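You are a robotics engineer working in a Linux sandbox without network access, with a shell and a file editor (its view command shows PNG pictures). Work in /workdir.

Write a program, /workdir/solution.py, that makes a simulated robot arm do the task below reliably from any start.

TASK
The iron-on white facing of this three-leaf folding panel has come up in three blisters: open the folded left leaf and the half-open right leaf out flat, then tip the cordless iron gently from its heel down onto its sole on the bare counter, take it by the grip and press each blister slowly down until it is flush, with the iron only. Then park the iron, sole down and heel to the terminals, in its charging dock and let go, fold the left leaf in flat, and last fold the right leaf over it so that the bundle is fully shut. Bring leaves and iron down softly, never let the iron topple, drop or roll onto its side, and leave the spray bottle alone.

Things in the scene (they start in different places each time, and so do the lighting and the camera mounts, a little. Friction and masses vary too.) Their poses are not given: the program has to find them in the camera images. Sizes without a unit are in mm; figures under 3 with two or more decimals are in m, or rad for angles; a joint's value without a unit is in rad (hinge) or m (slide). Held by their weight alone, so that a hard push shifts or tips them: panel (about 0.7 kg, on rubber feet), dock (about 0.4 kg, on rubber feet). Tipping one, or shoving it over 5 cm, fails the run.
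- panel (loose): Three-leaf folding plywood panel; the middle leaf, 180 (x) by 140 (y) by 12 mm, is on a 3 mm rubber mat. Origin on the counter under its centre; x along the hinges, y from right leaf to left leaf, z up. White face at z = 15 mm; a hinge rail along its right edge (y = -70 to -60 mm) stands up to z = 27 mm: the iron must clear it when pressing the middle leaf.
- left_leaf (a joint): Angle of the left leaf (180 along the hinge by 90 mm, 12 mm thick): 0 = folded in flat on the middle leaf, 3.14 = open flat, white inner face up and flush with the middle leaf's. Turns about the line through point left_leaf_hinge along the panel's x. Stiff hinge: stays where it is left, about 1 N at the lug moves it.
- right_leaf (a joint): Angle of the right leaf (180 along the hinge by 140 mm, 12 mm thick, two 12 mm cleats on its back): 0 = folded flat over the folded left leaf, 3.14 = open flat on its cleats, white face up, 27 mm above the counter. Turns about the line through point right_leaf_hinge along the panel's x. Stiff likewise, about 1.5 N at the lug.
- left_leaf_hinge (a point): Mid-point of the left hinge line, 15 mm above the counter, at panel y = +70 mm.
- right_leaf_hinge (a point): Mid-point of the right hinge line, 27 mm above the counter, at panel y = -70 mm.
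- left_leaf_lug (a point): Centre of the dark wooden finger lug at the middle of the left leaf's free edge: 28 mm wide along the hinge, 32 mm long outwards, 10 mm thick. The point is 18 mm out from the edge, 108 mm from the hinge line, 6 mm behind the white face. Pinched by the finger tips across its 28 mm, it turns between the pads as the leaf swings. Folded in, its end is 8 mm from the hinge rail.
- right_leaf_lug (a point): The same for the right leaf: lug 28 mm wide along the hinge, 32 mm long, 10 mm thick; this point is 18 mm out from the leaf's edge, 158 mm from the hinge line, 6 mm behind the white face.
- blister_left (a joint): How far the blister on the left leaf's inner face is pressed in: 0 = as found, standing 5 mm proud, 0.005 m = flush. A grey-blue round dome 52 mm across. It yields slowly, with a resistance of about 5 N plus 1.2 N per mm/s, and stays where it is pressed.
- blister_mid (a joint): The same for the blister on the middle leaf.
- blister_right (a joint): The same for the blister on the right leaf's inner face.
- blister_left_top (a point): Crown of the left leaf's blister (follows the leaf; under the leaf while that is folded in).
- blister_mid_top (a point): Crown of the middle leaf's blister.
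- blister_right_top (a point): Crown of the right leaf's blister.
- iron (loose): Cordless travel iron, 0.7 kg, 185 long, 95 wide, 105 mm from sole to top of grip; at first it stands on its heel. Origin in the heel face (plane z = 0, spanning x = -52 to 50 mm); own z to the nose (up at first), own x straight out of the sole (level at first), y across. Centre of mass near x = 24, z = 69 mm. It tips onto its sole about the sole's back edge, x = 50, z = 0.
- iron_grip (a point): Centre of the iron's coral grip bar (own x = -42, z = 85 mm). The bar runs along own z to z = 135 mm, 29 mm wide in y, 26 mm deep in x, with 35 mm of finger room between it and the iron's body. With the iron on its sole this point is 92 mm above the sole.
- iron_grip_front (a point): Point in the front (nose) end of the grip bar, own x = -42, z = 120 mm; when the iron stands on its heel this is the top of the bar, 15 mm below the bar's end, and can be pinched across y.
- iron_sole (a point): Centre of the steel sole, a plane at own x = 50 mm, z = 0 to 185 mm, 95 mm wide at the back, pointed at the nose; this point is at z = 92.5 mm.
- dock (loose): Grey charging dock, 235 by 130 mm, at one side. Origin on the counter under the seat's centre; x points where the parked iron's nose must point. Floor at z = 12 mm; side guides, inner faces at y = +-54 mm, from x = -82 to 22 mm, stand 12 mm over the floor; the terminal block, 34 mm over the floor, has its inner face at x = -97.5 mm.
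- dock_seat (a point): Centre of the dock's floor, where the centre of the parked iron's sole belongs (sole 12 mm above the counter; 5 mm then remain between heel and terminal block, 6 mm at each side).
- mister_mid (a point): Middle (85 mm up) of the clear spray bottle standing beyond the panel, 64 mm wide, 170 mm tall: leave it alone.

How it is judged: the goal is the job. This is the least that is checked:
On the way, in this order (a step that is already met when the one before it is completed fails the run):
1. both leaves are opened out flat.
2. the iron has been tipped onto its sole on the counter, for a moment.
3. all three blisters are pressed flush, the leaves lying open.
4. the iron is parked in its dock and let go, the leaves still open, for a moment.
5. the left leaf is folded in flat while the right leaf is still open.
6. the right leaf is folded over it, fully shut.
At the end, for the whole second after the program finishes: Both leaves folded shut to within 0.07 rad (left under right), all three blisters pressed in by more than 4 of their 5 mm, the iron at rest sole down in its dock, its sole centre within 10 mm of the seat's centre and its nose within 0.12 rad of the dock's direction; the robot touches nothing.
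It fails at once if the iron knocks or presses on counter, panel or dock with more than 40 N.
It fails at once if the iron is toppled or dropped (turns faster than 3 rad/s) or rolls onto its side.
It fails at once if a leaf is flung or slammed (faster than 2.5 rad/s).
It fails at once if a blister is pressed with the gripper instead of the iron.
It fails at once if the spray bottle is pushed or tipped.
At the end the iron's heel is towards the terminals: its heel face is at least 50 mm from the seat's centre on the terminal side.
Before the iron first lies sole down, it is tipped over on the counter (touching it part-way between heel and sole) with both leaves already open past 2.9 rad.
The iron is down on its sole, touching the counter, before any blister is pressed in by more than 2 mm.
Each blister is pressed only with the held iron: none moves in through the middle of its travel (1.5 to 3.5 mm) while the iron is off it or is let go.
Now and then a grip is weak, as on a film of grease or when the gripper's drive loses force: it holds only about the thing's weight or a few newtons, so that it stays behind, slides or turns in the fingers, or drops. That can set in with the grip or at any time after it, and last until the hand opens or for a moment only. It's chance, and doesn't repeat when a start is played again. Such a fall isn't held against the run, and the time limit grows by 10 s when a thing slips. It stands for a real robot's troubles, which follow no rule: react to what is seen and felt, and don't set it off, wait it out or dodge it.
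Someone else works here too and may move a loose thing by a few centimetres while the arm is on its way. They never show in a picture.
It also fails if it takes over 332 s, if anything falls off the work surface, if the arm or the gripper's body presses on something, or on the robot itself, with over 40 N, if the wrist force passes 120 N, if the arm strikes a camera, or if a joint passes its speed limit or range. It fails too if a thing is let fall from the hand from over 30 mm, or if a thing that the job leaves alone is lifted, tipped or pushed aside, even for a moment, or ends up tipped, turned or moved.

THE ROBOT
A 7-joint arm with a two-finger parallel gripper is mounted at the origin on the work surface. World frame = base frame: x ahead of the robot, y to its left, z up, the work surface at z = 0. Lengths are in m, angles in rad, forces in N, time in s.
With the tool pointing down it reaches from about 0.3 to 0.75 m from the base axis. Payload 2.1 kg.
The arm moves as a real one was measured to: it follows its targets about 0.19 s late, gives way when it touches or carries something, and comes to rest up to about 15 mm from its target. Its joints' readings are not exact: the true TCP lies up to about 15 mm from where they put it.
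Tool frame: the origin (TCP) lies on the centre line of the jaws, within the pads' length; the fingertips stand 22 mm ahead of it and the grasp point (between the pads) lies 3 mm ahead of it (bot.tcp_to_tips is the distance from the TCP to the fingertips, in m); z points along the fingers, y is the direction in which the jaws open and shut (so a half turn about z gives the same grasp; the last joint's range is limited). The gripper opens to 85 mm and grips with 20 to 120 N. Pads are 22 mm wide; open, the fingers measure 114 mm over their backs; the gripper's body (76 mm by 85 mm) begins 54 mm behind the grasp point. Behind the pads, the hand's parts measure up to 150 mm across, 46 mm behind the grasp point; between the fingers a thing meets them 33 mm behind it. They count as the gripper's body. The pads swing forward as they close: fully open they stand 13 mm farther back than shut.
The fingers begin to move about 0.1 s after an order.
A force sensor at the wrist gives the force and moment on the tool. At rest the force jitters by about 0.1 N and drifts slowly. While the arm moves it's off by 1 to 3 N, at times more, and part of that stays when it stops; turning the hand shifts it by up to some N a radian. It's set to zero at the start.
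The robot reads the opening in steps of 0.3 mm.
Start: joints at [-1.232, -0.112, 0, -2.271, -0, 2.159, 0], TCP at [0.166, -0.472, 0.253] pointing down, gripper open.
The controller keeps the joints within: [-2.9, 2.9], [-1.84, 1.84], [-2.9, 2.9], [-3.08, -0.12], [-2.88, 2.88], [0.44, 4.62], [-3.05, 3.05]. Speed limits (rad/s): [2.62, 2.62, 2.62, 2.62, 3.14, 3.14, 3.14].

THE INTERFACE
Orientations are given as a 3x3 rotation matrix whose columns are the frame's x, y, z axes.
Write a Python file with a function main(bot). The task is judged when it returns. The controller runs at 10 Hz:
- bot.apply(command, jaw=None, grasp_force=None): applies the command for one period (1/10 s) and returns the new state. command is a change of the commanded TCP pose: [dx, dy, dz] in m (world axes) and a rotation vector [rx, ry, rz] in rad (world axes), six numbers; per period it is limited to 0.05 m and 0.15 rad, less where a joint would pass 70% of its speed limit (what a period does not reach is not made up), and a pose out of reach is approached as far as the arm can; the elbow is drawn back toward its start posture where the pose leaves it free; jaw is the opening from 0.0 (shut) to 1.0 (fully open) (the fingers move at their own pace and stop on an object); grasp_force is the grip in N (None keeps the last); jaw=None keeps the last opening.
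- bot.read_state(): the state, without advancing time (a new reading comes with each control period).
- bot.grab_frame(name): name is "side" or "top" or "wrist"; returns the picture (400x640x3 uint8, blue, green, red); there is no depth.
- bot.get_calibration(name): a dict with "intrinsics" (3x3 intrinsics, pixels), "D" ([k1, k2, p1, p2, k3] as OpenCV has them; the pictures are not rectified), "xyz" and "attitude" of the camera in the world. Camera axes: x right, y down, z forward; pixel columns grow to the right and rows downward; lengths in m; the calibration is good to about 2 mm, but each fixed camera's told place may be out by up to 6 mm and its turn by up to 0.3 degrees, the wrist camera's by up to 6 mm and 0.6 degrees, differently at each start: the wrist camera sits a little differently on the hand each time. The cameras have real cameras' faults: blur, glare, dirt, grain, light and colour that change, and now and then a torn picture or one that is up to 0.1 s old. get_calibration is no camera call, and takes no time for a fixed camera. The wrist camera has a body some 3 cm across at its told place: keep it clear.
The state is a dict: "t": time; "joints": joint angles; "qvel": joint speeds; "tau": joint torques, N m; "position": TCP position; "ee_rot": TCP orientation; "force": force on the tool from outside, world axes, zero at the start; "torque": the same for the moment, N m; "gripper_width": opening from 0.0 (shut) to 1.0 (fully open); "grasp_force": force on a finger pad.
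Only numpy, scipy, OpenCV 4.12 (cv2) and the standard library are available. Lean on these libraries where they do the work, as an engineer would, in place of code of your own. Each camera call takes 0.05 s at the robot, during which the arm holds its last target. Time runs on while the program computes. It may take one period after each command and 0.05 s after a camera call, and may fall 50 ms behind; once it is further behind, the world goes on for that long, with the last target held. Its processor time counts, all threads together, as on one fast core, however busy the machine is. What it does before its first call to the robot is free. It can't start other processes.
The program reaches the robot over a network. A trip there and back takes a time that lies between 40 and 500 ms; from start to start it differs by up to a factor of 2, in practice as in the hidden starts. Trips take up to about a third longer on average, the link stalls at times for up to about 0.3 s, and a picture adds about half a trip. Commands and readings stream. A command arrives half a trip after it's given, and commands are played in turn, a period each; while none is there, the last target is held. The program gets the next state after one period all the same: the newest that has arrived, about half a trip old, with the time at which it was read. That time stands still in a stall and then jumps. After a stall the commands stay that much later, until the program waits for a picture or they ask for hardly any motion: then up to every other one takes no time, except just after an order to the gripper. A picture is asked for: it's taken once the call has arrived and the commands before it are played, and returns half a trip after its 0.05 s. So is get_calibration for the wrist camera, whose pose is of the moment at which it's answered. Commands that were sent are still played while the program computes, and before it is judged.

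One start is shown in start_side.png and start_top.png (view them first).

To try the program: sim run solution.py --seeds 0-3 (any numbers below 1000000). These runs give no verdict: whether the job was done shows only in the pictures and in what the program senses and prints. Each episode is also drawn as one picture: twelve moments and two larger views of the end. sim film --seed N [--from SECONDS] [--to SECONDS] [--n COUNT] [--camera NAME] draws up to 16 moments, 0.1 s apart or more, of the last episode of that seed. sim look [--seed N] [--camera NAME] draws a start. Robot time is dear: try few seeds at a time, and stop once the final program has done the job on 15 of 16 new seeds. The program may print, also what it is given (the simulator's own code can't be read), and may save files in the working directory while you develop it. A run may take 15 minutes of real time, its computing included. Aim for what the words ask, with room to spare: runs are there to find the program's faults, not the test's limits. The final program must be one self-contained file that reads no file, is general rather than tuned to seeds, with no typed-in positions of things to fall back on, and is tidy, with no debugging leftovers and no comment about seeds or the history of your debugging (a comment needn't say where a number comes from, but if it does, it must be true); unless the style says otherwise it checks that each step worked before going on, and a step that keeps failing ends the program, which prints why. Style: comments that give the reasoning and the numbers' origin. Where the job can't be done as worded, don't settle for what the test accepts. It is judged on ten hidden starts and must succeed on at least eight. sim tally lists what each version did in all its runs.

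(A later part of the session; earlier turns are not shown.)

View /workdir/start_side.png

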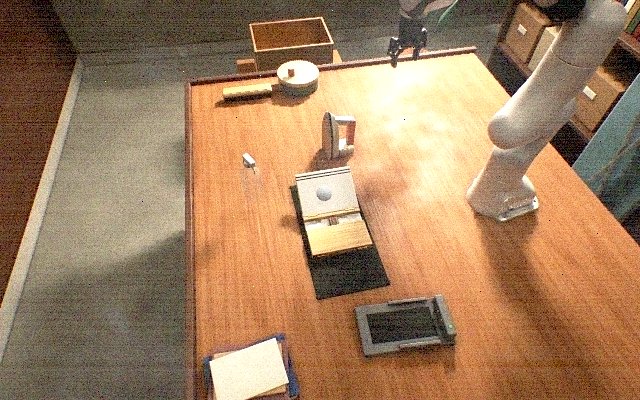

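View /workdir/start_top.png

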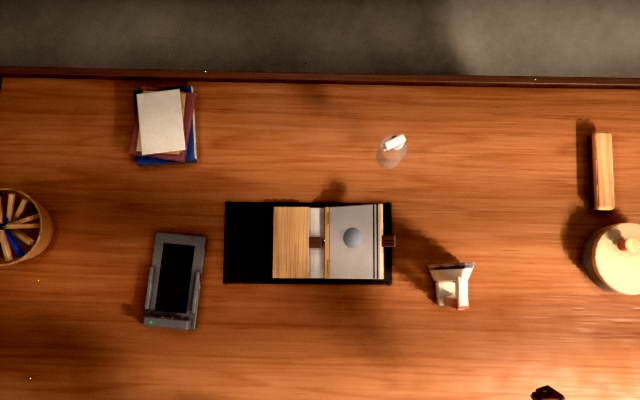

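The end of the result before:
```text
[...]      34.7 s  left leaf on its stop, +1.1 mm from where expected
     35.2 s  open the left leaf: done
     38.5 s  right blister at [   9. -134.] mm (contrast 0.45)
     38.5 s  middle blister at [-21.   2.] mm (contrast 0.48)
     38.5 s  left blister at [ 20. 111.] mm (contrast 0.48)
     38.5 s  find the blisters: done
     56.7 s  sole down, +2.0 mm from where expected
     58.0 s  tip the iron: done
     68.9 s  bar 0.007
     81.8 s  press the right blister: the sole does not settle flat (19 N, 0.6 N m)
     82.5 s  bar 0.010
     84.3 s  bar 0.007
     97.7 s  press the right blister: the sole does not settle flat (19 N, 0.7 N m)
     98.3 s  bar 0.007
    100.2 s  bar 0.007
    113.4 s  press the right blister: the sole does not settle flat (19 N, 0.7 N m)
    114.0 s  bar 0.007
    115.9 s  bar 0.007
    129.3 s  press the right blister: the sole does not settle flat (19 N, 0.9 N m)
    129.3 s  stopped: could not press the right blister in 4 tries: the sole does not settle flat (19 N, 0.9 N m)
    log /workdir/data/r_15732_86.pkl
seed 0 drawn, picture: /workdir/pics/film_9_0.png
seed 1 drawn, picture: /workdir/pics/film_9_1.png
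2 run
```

```bash
cd /workdir; R=data/r_15732_86.pkl; python3 dev/show.py $R steps 69 82.5 2; echo;python3 dev/show.py $R steps 21 35 3; python3 dev/show.py $R fits;python3 dev/show.py data/r_15731_860.pkl fits;  python3 dev/show.py data/r_15731_860.pkl pic "range(4,13)"
```

View /workdir/m.png

```text
69.2 [ 551.4 -101.4  144.2] [-0.2  0.8  0.9] [-4.  2. -1.] [ 0.2  0.3 -6.1] [0.09 0.05 0.01] 27.8 109 move<press<attempt<iro
69.3 [ 551.3 -101.6  144.1] [-0.8  0.6  4.3] [-4.  1. -5.] [ 0.1  0.2 -5.9] [0.09 0.04 0.  ] 27.8 109 move<press<attempt<iro
69.5 [ 550.6 -102.5  142.4] [-1.6 -0.3  3.7] [-5.  0.  2.] [-0.1  0.8 -6.2] [0.09 0.06 0.01] 27.8 109 touch<press<attempt<ir
69.8 [ 550.2 -103.4  140.3] [-1.9 -1.2  2.7] [-5.  1.  5.] [ 0.2  0.5 -6.4] [0.08 0.06 0.01] 27.8 109 touch<press<attempt<ir
70.0 [ 550.4 -103.4  139.3] [-1.8 -1.2  3.1] [-6.  0.  5.] [ 0.4  0.6 -6.1] [0.09 0.05 0.01] 27.8 109 touch<press<attempt<ir
70.2 [ 550.4 -103.3  138.1] [-1.7 -1.1  3.4] [-7.  0.  6.] [ 0.4  0.4 -6.4] [0.1  0.05 0.01] 27.8 109 touch<press<attempt<ir
70.3 [ 550.4 -103.4  136.7] [-1.8 -1.2  3.3] [-7.  0.  6.] [-0.1  0.3 -6.4] [0.1  0.06 0.02] 27.8 109 touch<press<attempt<ir
70.5 [ 550.3 -103.5  135.3] [-1.8 -1.3  3.3] [-8.  0.  6.] [ 0.6  0.5 -6.4] [0.09 0.06 0.02] 27.8 109 touch<press<attempt<ir
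70.8 [ 550.3 -103.6  133.9] [-1.8 -1.4  3.3] [-8.  1.  6.] [ 0.5  0.4 -6.7] [0.1  0.06 0.01] 27.8 109 touch<press<attempt<ir
71.0 [ 550.3 -103.6  132.5] [-1.8 -1.4  3.3] [-8.  1.  6.] [ 0.5  0.3 -6.5] [0.1  0.06 0.  ] 27.8 109 touch<press<attempt<ir
71.2 [ 550.3 -103.7  131.1] [-1.8 -1.5  3.3] [-9.  1.  6.] [ 0.3  0.1 -6.3] [0.11 0.06 0.01] 27.8 109 touch<press<attempt<ir
71.3 [ 550.3 -103.8  129.7] [-1.8 -1.6  3.3] [-9.  1.  6.] [-0.3  0.5 -5.3] [ 0.13  0.15 -0.01] 27.8 109 touch<press<attempt<ir
71.5 [ 550.6 -103.8  129.7] [-1.5 -1.6  4.7] [-10.  -1.   6.] [-0.1  0.7 -5.2] [0.15 0.14 0.01] 27.8 109 touch<press<attempt<ir
71.8 [ 550.8 -103.8  129.6] [-1.4 -1.6  6.1] [-10.  -2.   6.] [ 0.1  0.8 -4.3] [0.17 0.18 0.03] 27.8 109 touch<press<attempt<ir
72.0 [ 550.9 -103.8  129.6] [-1.2 -1.6  6.7] [-11.  -3.   7.] [-0.2  1.  -3.4] [0.2  0.23 0.  ] 27.8 109 bear_down<press<attemp
72.2 [ 551.  -103.8  129.5] [-1.2 -1.6  6.7] [-11.  -3.   7.] [-0.4  0.8 -2.5] [ 0.21  0.24 -0.  ] 27.8 109 bear_down<press<attemp
72.3 [ 550.9 -103.8  129.5] [-1.2 -1.6  6.6] [-11.  -3.   7.] [-0.4  1.  -1.7] [0.22 0.2  0.04] 27.8 109 bear_down<press<attemp
72.5 [ 550.8 -103.8  129.4] [-1.3 -1.6  6.5] [-12.  -3.   7.] [-0.  1. -1.] [0.21 0.11 0.01] 27.8 109 bear_down<press<attemp
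72.8 [ 550.8 -103.8  129.3] [-1.3 -1.5  6.4] [-12.  -3.   7.] [ 0.1  1.1 -0.4] [ 0.22  0.06 -0.  ] 27.8 109 bear_down<press<attemp
73.0 [ 550.8 -103.7  129. ] [-1.4 -1.5  6.1] [-12.  -2.   7.] [-0.1  0.9  0.1] [0.21 0.01 0.04] 27.8 109 bear_down<press<attemp
73.2 [ 550.7 -103.7  128.6] [-1.4 -1.5  5.8] [-12.  -2.   7.] [0.1 1.1 0.9] [ 0.22 -0.05  0.01] 27.8 110 bear_down<press<attemp
73.3 [ 550.7 -103.7  128.2] [-1.4 -1.5  5.3] [-12.  -2.   8.] [0.3 1.  1.4] [ 0.22 -0.1   0.  ] 27.8 110 bear_down<press<attemp
73.5 [ 550.7 -103.7  127.7] [-1.5 -1.5  4.8] [-13.  -1.   8.] [0.4 0.8 1.6] [ 0.21 -0.16  0.04] 27.8 110 bear_down<press<attemp
73.7 [ 550.7 -103.7  127.1] [-1.5 -1.5  4.2] [-13.  -1.   8.] [0.4 0.7 1.9] [ 0.2  -0.21  0.03] 27.8 110 bear_down<press<attemp
74.0 [ 550.6 -103.7  126.4] [-1.5 -1.5  3.5] [-13.  -1.   8.] [0.4 0.8 2.3] [ 0.22 -0.28 -0.01] 27.8 110 bear_down<press<attemp
74.2 [ 550.6 -103.7  125.7] [-1.5 -1.5  2.8] [-13.  -0.   8.] [1.  1.2 2.9] [ 0.2  -0.34  0.03] 27.8 110 bear_down<press<attemp
74.3 [ 550.8 -103.6  125.1] [-1.4 -1.4  2.2] [-13.  -0.   8.] [1.5 0.8 3.5] [ 0.25 -0.39  0.02] 27.8 110 bear_down<press<attemp
74.5 [ 550.8 -103.7  125. ] [-1.4 -1.5  2.2] [-13.  -0.   8.] [2.  0.8 4.4] [ 0.33 -0.43  0.01] 27.8 110 bear_down<press<attemp
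74.8 [ 550.7 -103.7  125. ] [-1.4 -1.5  2.1] [-13.  -0.   8.] [2.  0.9 5.5] [ 0.37 -0.43  0.01] 27.8 110 bear_down<press<attemp
75.0 [ 550.7 -103.7  124.9] [-1.4 -1.5  2.1] [-13.  -0.   8.] [2.  0.7 6.6] [ 0.4  -0.43  0.01] 27.8 110 bear_down<press<attemp
75.1 [ 550.7 -103.7  124.9] [-1.4 -1.5  2. ] [-13.  -0.   8.] [2.1 0.7 7.9] [ 0.44 -0.42  0.01] 27.8 110 bear_down<press<attemp
75.3 [ 550.7 -103.7  124.8] [-1.4 -1.5  2. ] [-13.  -0.   8.] [2.  0.6 9. ] [ 0.47 -0.41  0.02] 27.8 111 bear_down<press<attemp
75.5 [ 550.7 -103.7  124.8] [-1.5 -1.5  1.9] [-13.   0.   8.] [ 2.2  0.7 10.2] [ 0.5  -0.4   0.02] 27.8 111 bear_down<press<attemp
75.8 [ 550.6 -103.7  124.7] [-1.5 -1.5  1.9] [-13.   0.   8.] [ 2.3  0.7 11.4] [ 0.53 -0.39  0.02] 27.8 111 bear_down<press<attemp
76.0 [ 550.6 -103.8  124.7] [-1.5 -1.6  1.8] [-13.   0.   8.] [ 2.3  0.5 12.3] [ 0.53 -0.39  0.04] 27.8 111 bear_down<press<attemp
76.2 [ 550.6 -103.8  124.7] [-1.5 -1.6  1.8] [-13.   0.   8.] [ 2.3  0.4 13.1] [ 0.49 -0.46  0.09] 27.8 111 bear_down<press<attemp
76.3 [ 550.5 -103.8  124.6] [-1.6 -1.6  1.7] [-13.   1.   7.] [ 2.9  0.1 12.9] [ 0.43 -0.64  0.09] 27.8 111 bear_down<press<attemp
76.5 [ 550.4 -103.8  124.6] [-1.8 -1.6  1.7] [-12.   1.   6.] [ 3.5 -0.2 13. ] [ 0.36 -0.81  0.02] 27.8 111 bear_down<press<attemp
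76.8 [ 550.2 -103.9  124.5] [-2.  -1.7  1.6] [-11.   2.   5.] [ 4.3 -0.4 13.4] [ 0.3  -0.96  0.  ] 27.8 111 bear_down<press<attemp
77.0 [ 549.9 -104.   124.4] [-2.2 -1.7  1.5] [-10.   2.   3.] [ 4.6 -0.5 14.2] [ 0.26 -1.08 -0.  ] 27.8 111 bear_down<press<attemp
77.2 [ 549.7 -104.   124.3] [-2.5 -1.8  1.5] [-9.  3.  2.] [ 4.5 -0.8 14.9] [ 0.22 -1.15 -0.02] 27.8 111 bear_down<press<attemp
77.3 [ 549.5 -104.   124.3] [-2.6 -1.8  1.4] [-9.  4.  1.] [ 4.2 -0.6 14.5] [ 0.18 -1.11 -0.01] 27.8 111 bear_down<press<attemp
77.5 [ 549.4 -104.1  124.3] [-2.7 -1.9  1.4] [-8.  4. -0.] [ 3.9 -0.8 14.4] [ 0.14 -1.07  0.01] 27.8 111 bear_down<press<attemp
77.7 [ 549.3 -104.1  124.3] [-2.8 -1.9  1.4] [-8.  4. -1.] [ 3.6 -1.3 13.8] [ 0.1  -1.03  0.  ] 27.8 111 bear_down<press<attemp
77.9 [ 549.2 -104.1  124.3] [-2.9 -1.9  1.4] [-7.  5. -2.] [ 3.6 -1.2 13.4] [ 0.05 -1.01  0.01] 27.8 111 bear_down<press<attemp
78.2 [ 549.1 -104.1  124.2] [-3.  -1.9  1.3] [-6.  5. -4.] [ 3.4 -1.4 13.2] [-0.01 -0.98  0.01] 27.8 111 bear_down<press<attemp
78.3 [ 549.  -104.2  124.2] [-3.1 -2.   1.3] [-5.  5. -5.] [ 3.2 -1.5 13.2] [-0.05 -0.97  0.01] 27.8 111 bear_down<press<attemp
78.5 [ 548.9 -104.2  124.2] [-3.2 -2.   1.3] [-4.  6. -6.] [ 2.9 -1.6 13.3] [-0.11 -0.95  0.01] 27.8 111 bear_down<press<attemp
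78.8 [ 548.8 -104.2  124.1] [-3.3 -2.   1.2] [-4.  6. -8.] [ 3.1 -1.6 13.1] [-0.16 -0.93  0.01] 27.8 111 bear_down<press<attemp
79.0 [ 548.7 -104.2  124.1] [-3.4 -2.   1.2] [-3.  6. -9.] [ 2.9 -2.  13.4] [-0.19 -0.92  0.01] 27.8 111 bear_down<press<attemp
79.2 [ 548.6 -104.2  124.1] [-3.5 -2.   1.2] [ -2.   6. -10.] [ 2.9 -2.1 13. ] [-0.24 -0.9   0.01] 27.8 111 bear_down<press<attemp
79.3 [ 548.5 -104.2  124. ] [-3.6 -1.9  1.2] [ -1.   7. -11.] [ 2.8 -2.  13.2] [-0.27 -0.89  0.  ] 27.8 111 bear_down<press<attemp
79.5 [ 548.4 -104.1  124. ] [-3.7 -1.9  1.1] [ -1.   7. -12.] [ 2.7 -2.1 13.1] [-0.27 -0.88  0.01] 27.8 111 bear_down<press<attemp
79.8 [ 548.4 -104.1  124. ] [-3.7 -1.9  1.1] [ -0.   7. -13.] [ 2.9 -2.2 12.9] [-0.31 -0.89  0.02] 27.8 111 bear_down<press<attemp
79.9 [ 548.4 -104.1  124. ] [-3.7 -1.9  1.1] [ -0.   7. -13.] [ 2.7 -2.1 12.9] [-0.3  -0.89  0.02] 27.8 111 bear_down<press<attemp
80.2 [ 548.4 -104.1  124. ] [-3.7 -1.9  1.1] [ -0.   7. -13.] [ 2.7 -2.2 12.9] [-0.31 -0.89  0.02] 27.8 111 bear_down<press<attemp
80.3 [ 548.4 -104.1  124. ] [-3.7 -1.9  1.1] [ -0.   7. -13.] [ 2.7 -2.2 12.9] [-0.3  -0.89  0.02] 27.8 111 bear_down<press<attemp
80.5 [ 548.4 -104.1  124. ] [-3.7 -1.9  1.1] [ -0.   7. -13.] [ 2.8 -2.1 12.8] [-0.31 -0.89  0.02] 27.8 111 bear_down<press<attemp
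80.8 [ 548.4 -104.1  124. ] [-3.7 -1.9  1.1] [ -0.   7. -13.] [ 2.7 -2.  12.8] [-0.31 -0.89  0.02] 27.8 111 bear_down<press<attemp
80.9 [ 548.4 -104.1  124. ] [-3.7 -1.9  1.1] [ -0.   7. -13.] [ 2.8 -2.  12.8] [-0.31 -0.89  0.02] 27.8 111 bear_down<press<attemp
81.1 [ 548.4 -104.1  124. ] [-3.7 -1.9  1.1] [ -0.   7. -13.] [ 2.7 -2.2 12.7] [-0.31 -0.89  0.01] 27.8 111 bear_down<press<attemp
81.3 [ 548.4 -104.1  124. ] [-3.7 -1.9  1.1] [ -0.   7. -13.] [ 2.7 -2.1 12.8] [-0.31 -0.89  0.02] 27.8 111 bear_down<press<attemp
81.5 [ 548.4 -104.1  124. ] [-3.7 -1.9  1.1] [ -0.   7. -13.] [ 2.7 -2.3 12.8] [-0.31 -0.89  0.02] 27.8 111 bear_down<press<attemp
81.8 [ 548.4 -104.1  124. ] [-3.7 -1.9  1.1] [ -0.   7. -13.] [ 3.  -2.3 12.7] [-0.31 -0.89  0.02] 27.8 111 bear_down<press<attemp
82.0 [ 548.4 -104.1  124. ] [ 0.  0. -0.] [0. 0. 0.] [ 2.8 -2.2 12.8] [-0.31 -0.9   0.02] 27.8 111 halt<recover<attempt<i
82.1 [ 548.9 -104.6  125.3] [ 0.5 -0.4  1.3] [-1. -2. -0.] [ 0.6  0.6 -6.6] [ 0.09 -0.03  0.02] 27.8 109 wait<recover<attempt<i
82.3 [ 548.3 -105.7  125.2] [-0.1 -1.6  1.2] [-2. -2. -2.] [ 0.   0.7 -5.8] [0.11 0.01 0.03] 27.8 109 wait<recover<attempt<i

21.1 [549.2  -6.3 112.8] [-1.2  1.5  6. ] [ 4.  5. -5.] [-0.5  0.4 -0.4] [-0.04  0.09  0.  ] 55.8 0 move<home_in<turn_leaf
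21.4 [550.5  -6.6 106.2] [ 0.   1.2 11.5] [ 3.  0. -5.] [-0.3  0.8  0.1] [-0.03  0.09  0.01] 55.8 0 move<home_in<turn_leaf
21.7 [549.9  -7.1  96. ] [-0.6  0.7  2.7] [ 2.  1. -5.] [-0.3  1.   0.1] [-0.03  0.08  0.  ] 55.8 0 settle<home_in<turn_le
22.2 [550.1  -7.4  94. ] [-0.8  0.5  2.6] [-0.  0. -4.] [-0.1  0.8  0.1] [-0.03  0.1   0.01] 55.8 0 move<close_on<pull<tur
22.5 [550.9  -7.9  92.3] [-2.9  1.1 16.5] [-1. -2. -4.] [-0.5  0.6  0.8] [-0.02  0.1   0.01] 55.8 0 move<close_on<pull<tur
22.8 [553.9  -8.9  76.4] [-2.4  1.  13.9] [-0. -1. -5.] [-0.1  1.1  0.5] [-0.03  0.09  0.01] 55.8 0 move<close_on<pull<tur
23.1 [556.3  -9.7  63.3] [-0.2  0.2  1.5] [-0.  1. -6.] [-0.5  0.9 -0.6] [-0.03  0.09  0.01] 55.8 0 settle<close_on<pull<t
23.4 [557.8  -9.7  62.8] [1.3 0.2 1.1] [-2. -0. -5.] [-0.2  1.   0.2] [-0.03  0.09  0.01] 55.8 0 settle<close_on<pull<t
23.7 [557.9 -10.   62.7] [ 1.5 -0.   7.9] [-2. -1. -5.] [-0.3  0.8  0.1] [-0.03  0.1   0.01] 55.8 0 move<close_on<pull<tur
24.0 [557.7 -10.1  55.7] [ 1.2 -0.2  8.6] [-3. -1. -4.] [0.2 1.  0. ] [-0.03  0.1   0.01] 55.8 0 move<close_on<pull<tur
24.3 [556.7 -10.   47.7] [ 0.2 -0.1  1. ] [-3.  1. -4.] [-0.2  0.5  0.1] [-0.02  0.09  0.  ] 55.8 0 settle<close_on<pull<t
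24.6 [557.  -10.   47.6] [ 0.5 -0.1  0.8] [-3. -0. -1.] [-0.2  1.  -0.1] [-0.02  0.08  0.01] 51.2 0 work_jaw<close_on<pull
24.9 [557.2 -10.3  47.6] [ 0.7 -0.4  0.8] [-4. -1.  0.] [-0.6  1.1  0.3] [ 0.01  0.22 -0.  ] 26.8 24 work_jaw<close_on<pull
25.2 [557.2 -10.3  47.6] [ 0.7 -0.6 -2.2] [-4. -1.  1.] [-0.5  1.   0.4] [ 0.02  0.2  -0.02] 26.8 24 pull<turn_leaf<attempt
25.5 [557.2 -10.2  48.2] [  0.9  -1.8 -10.2] [-5. -1.  1.] [ 0.1  0.5 -1.8] [-0.12  0.09 -0.03] 26.8 24 pull<turn_leaf<attempt
25.8 [557.1  -9.3  54.7] [  1.1  -4.3 -17.4] [-4.  0. -1.] [ 0.8 -0.2 -3.2] [-0.57 -0.13 -0.01] 26.8 24 pull<turn_leaf<attempt
26.1 [556.7  -5.6  67.9] [  1.5  -7.6 -21.3] [-2.  2. -2.] [-0.5 -0.6 -4.1] [-0.53  0.    0.05] 26.8 23 pull<turn_leaf<attempt
26.4 [556.    1.8  85.2] [  1.9 -11.9 -22.3] [-1.  3.  6.] [-0.1 -0.2 -3.7] [-0.46  0.   -0.08] 26.8 23 pull<turn_leaf<attempt
26.7 [554.8  13.9 104.5] [  2.4 -16.3 -19.9] [-2.  3. 15.] [-0.8 -0.6 -2.4] [-0.45  0.01 -0.07] 26.8 21 pull<turn_leaf<attempt
27.0 [553.2  30.3 122.4] [  2.9 -19.9 -15.3] [-3.  1. 18.] [ 0.   0.3 -1.5] [-0.51 -0.04 -0.  ] 26.8 20 pull<turn_leaf<attempt
27.3 [551.4  50.  136.6] [  3.2 -21.7  -9.5] [-3. -4. 19.] [ 1.2 -1.  -1.4] [-0.65 -0.23 -0.  ] 26.8 20 pull<turn_leaf<attempt
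27.6 [549.5  70.7 146.1] [  3.4 -21.3  -3.7] [-2. -9. 18.] [ 1.4 -1.4 -1. ] [-0.66 -0.24  0.03] 26.8 20 pull<turn_leaf<attempt
27.9 [548.   90.3 151.1] [  3.6 -18.7   1.2] [-1. -7. 18.] [-0.3 -1.5  1.5] [-0.8   0.13  0.04] 26.8 20 pull<turn_leaf<attempt
28.2 [546.5 106.8 152.8] [  3.4 -14.5   4.5] [-0. -8. 17.] [ 1.6 -1.2  0.2] [-0.66 -0.29 -0.03] 26.5 20 pull<turn_leaf<attempt
28.5 [545.6 118.3 152.7] [ 3.1 -9.7  5.8] [ 0. -8. 16.] [ 1.2 -0.9  1.8] [-0.61 -0.24 -0.03] 26.5 20 pull<turn_leaf<attempt
28.8 [545.1 124.8 152.1] [ 2.7 -4.5  5.6] [ 1. -8. 17.] [ 0.8 -0.4  1.8] [-0.57 -0.16 -0.  ] 26.5 20 pull<turn_leaf<attempt
29.1 [544.9 126.2 152. ] [ 2.6 -3.1  5.4] [ 1. -8. 17.] [ 0.9 -0.4  1.9] [-0.58 -0.15 -0.01] 26.5 20 work_jaw<pull<turn_lea
29.4 [543.1 129.3 148.7] [0.8 0.  2.1] [-0. -3. 20.] [-0.4  1.   0.1] [-0.03  0.1   0.  ] 55.8 0 work_jaw<pull<turn_lea
29.7 [542.7 129.5 147.6] [-0.4  8.1  0.2] [-1. -1. 20.] [-0.2  1.4  0.2] [-0.01  0.1   0.  ] 55.8 0 move<push<turn_leaf<at
30.0 [544.3 115.9 147.1] [-1.  15.4 -2.7] [-1.  1.  8.] [ 0.   1.2 -0.1] [-0.01  0.1   0.01] 55.8 0 move<push<turn_leaf<at
30.3 [546.3  96.3 148.9] [ 0.8 -1.7 -1.2] [2. 0. 1.] [-0.   0.3  0.2] [-0.08  0.08  0.01] 51.2 0 work_jaw<push<turn_lea
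30.6 [545.9  95.  149.4] [ 0.4 -3.  -0.7] [2. 0. 1.] [0.2 1.2 0.1] [-0.02  0.09  0.01] 6.8 0 work_jaw<push<turn_lea
30.9 [545.8  95.  149.2] [ 0.5 -5.4 -0.7] [2. 0. 1.] [0.1 1.1 0.1] [-0.04  0.09  0.01] 0.0 0 move<push<turn_leaf<at
31.2 [544.9  99.6 149.2] [  1.7 -20.5   2.2] [2. 0. 2.] [ 0.6 -0.1  0. ] [-0.28 -0.11 -0.01] 0.0 0 move<push<turn_leaf<at
31.5 [542.2 121.5 146.7] [  1.1 -19.7   6.9] [ 3. -0.  3.] [ 0.4  0.4 -0.8] [-0.25 -0.04  0.  ] 0.0 0 move<push<turn_leaf<at
31.8 [540.  143.  139.2] [  0.9 -17.5  10.6] [ 4. -1.  3.] [0.2 0.4 0.3] [-0.21 -0.04 -0.  ] 0.0 0 move<push<turn_leaf<at
32.1 [538.1 161.7 127.7] [  0.6 -15.4  14. ] [ 4. -1.  2.] [-0.  -0.  -0.2] [-0.16 -0.02  0.01] 0.0 0 move<push<turn_leaf<at
32.4 [536.3 177.6 113.1] [  0.2 -13.1  17.3] [ 4. -2.  2.] [-0.1  1.2 -0.2] [-0.12 -0.02  0.  ] -0.0 0 move<push<turn_leaf<at
32.7 [534.7 191.   94.5] [-0.4 -9.6 18.8] [ 5. -1.  2.] [-0.1  0.1  0.7] [-0.12  0.01  0.  ] -0.0 0 move<push<turn_leaf<at
33.0 [533.1 200.8  74.1] [-1.4 -5.9 19.5] [ 6. -0.  2.] [-0.8  0.9  0.4] [-0.12  0.05  0.01] -0.0 0 move<push<turn_leaf<at
33.3 [531.9 206.8  54. ] [-2.4 -1.2  6.3] [7. 2. 2.] [-0.   0.3  0.5] [-0.1   0.07  0.  ] -0.0 0 touch<push<turn_leaf<a
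33.6 [532.4 208.4  47.3] [-1.9 -0.   2.8] [7. 3. 3.] [-0.7  0.9  0.4] [-0.06  0.13  0.01] 0.0 0 touch<push<turn_leaf<a
33.9 [532.7 208.6  45.5] [-1.6 -0.2  4.6] [6. 1. 4.] [-0.7  0.6  0.6] [-0.05  0.12  0.01] 0.0 0 touch<push<turn_leaf<a
34.2 [532.7 208.7  42.1] [-1.5 -0.1  4.7] [5. 1. 5.] [-2.7 -0.1  5.1] [-0.26  0.76  0.  ] 0.0 3 touch<push<turn_leaf<a
34.5 [532.8 208.7  42.1] [-1.5 -0.   8.4] [4. 0. 5.] [-3.2 -0.1  5.4] [-0.25  0.91  0.01] 0.0 3 touch<push<turn_leaf<a
34.8 [532.7 208.7  42. ] [-0.  0. -0.] [-0. -0.  0.] [-3.3 -0.   6.7] [-0.22  0.95  0.  ] 0.0 3 halt<push<turn_leaf<at
0 0.0 other 0.85 [ 1.6  4.2 -2.6] [ 0. -0.] -0.0 [] calibrate_wrist<attempt<run<main
1 0.0 PANEL 0.86 [541.7  47.3   0. ] [-0.  0.] 0.089 [0.    2.698] find_things<attempt<run<main
2 0.0 IRON 0.81 [ 437.9 -343.4   -0. ] [ 0. -0.] -0.024 [] find_things<attempt<run<main
3 0.0 DOCK 1.0 [424.8 341.1  -0. ] [0. 0.] 0.011 [] find_things<attempt<run<main
4 7.2 PANEL 0.84 [559.5  25.4   5.2] [0.013 0.033] 0.097 [0.023 2.666] locate<survey_panel<turn_leaf<attempt
5 11.0 PANEL 0.85 [546.4  29.3   6.5] [ 0.006 -0.002] 0.103 [0.023 2.691] locate<home_in<turn_leaf<attempt
6 22.0 PANEL 0.76 [552.2  31.8   5.2] [-0.005 -0.003] 0.101 [0.025 3.126] locate<home_in<turn_leaf<attempt
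7 38.5 PANEL 0.9 [549.4  30.2   6.2] [ 0.006 -0.001] 0.094 [3.139 3.147] locate<survey_panel<check_leaves<find_bl
8 41.6 IRON 0.73 [ 442.  -363.1    1.7] [-0.001 -0.004] -0.036 [] locate<tip_iron<attempt<run
9 44.3 IRON 0.85 [ 439.7 -359.3    1.4] [-0.006 -0.001] -0.033 [] locate<home_in<tip_iron<attempt
10 59.6 IRON 0.83 [ 488.3 -361.5   53.1] [-0.004  0.002] -0.036 [] locate<home_in<take_iron<press
11 68.9 PANEL 0.85 [549.4  31.9   6.6] [-0.005 -0.001] 0.101 [3.138 3.147] locate<home_in<press<attempt
12 84.3 PANEL 0.87 [549.5  31.5   6.8] [-0.005 -0.001] 0.101 [3.136 3.148] locate<home_in<press<attempt
13 100.2 PANEL 0.86 [549.4  31.5   6.7] [-0.005 -0.001] 0.1 [3.135 3.147] locate<home_in<press<attempt
14 115.9 PANEL 0.85 [549.4  31.5   6.7] [-0.005 -0.001] 0.101 [3.134 3.148] locate<home_in<press<attempt
0 0.0 other 0.84 [ 2.5 -1.8 -4.1] [ 0. -0.] -0.0 [] calibrate_wrist<attempt<run<main
1 0.0 PANEL 0.87 [559.6  15.3   0. ] [-0.  0.] -0.101 [0.    2.756] find_things<attempt<run<main
2 0.0 IRON 0.76 [ 445.5 -316.6   -0. ] [ 0. -0.] 0.094 [] find_things<attempt<run<main
3 0.0 DOCK 1.0 [455.7 354.5  -0. ] [ 0. -0.] -0.149 [] find_things<attempt<run<main
4 7.1 PANEL 0.72 [566.8  -1.1   5.7] [0.027 0.027] -0.091 [0.004 2.597] locate<survey_panel<turn_leaf<attempt
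5 11.0 PANEL 0.85 [555.6   7.4   7.4] [-0.011  0.001] -0.085 [0.004 2.709] locate<home_in<turn_leaf<attempt
6 12.3 PANEL 0.78 [555.3   7.3   7.6] [-0.004  0.   ] -0.083 [0.004 2.727] locate<home_in<turn_leaf<attempt
7 23.3 PANEL 0.66 [561.5   7.8   4.5] [-0.002  0.003] -0.083 [0.03  3.147] locate<home_in<turn_leaf<attempt
8 40.6 PANEL 0.88 [559.5   8.7   6.1] [0.001 0.003] -0.091 [3.142 3.144] locate<survey_panel<check_leaves<find_bl
9 43.7 IRON 0.68 [ 443.6 -326.7    4.3] [-0.001  0.001] 0.094 [] locate<tip_iron<attempt<run
10 46.9 IRON 0.54 [ 441.3 -324.4    1.7] [-0.008  0.003] 0.089 [] locate<home_in<tip_iron<attempt
11 63.6 IRON 0.49 [ 485.2 -322.4   55.3] [-0.005  0.002] 0.085 [] locate<home_in<take_iron<press
12 72.7 PANEL 0.9 [558.8   9.9   5.7] [-0.002  0.002] -0.087 [3.141 3.127] locate<home_in<press<attempt
13 87.8 PANEL 0.89 [558.9   9.7   5.8] [-0.001  0.002] -0.088 [3.14  3.126] locate<home_in<press<attempt
14 103.3 PANEL 0.9 [558.8   9.6   5.8] [-0.002  0.002] -0.087 [3.138 3.127] locate<home_in<press<attempt
15 118.5 PANEL 0.89 [558.7   9.7   5.8] [-0.001  0.002] -0.089 [3.137 3.124] locate<home_in<press<attempt
```

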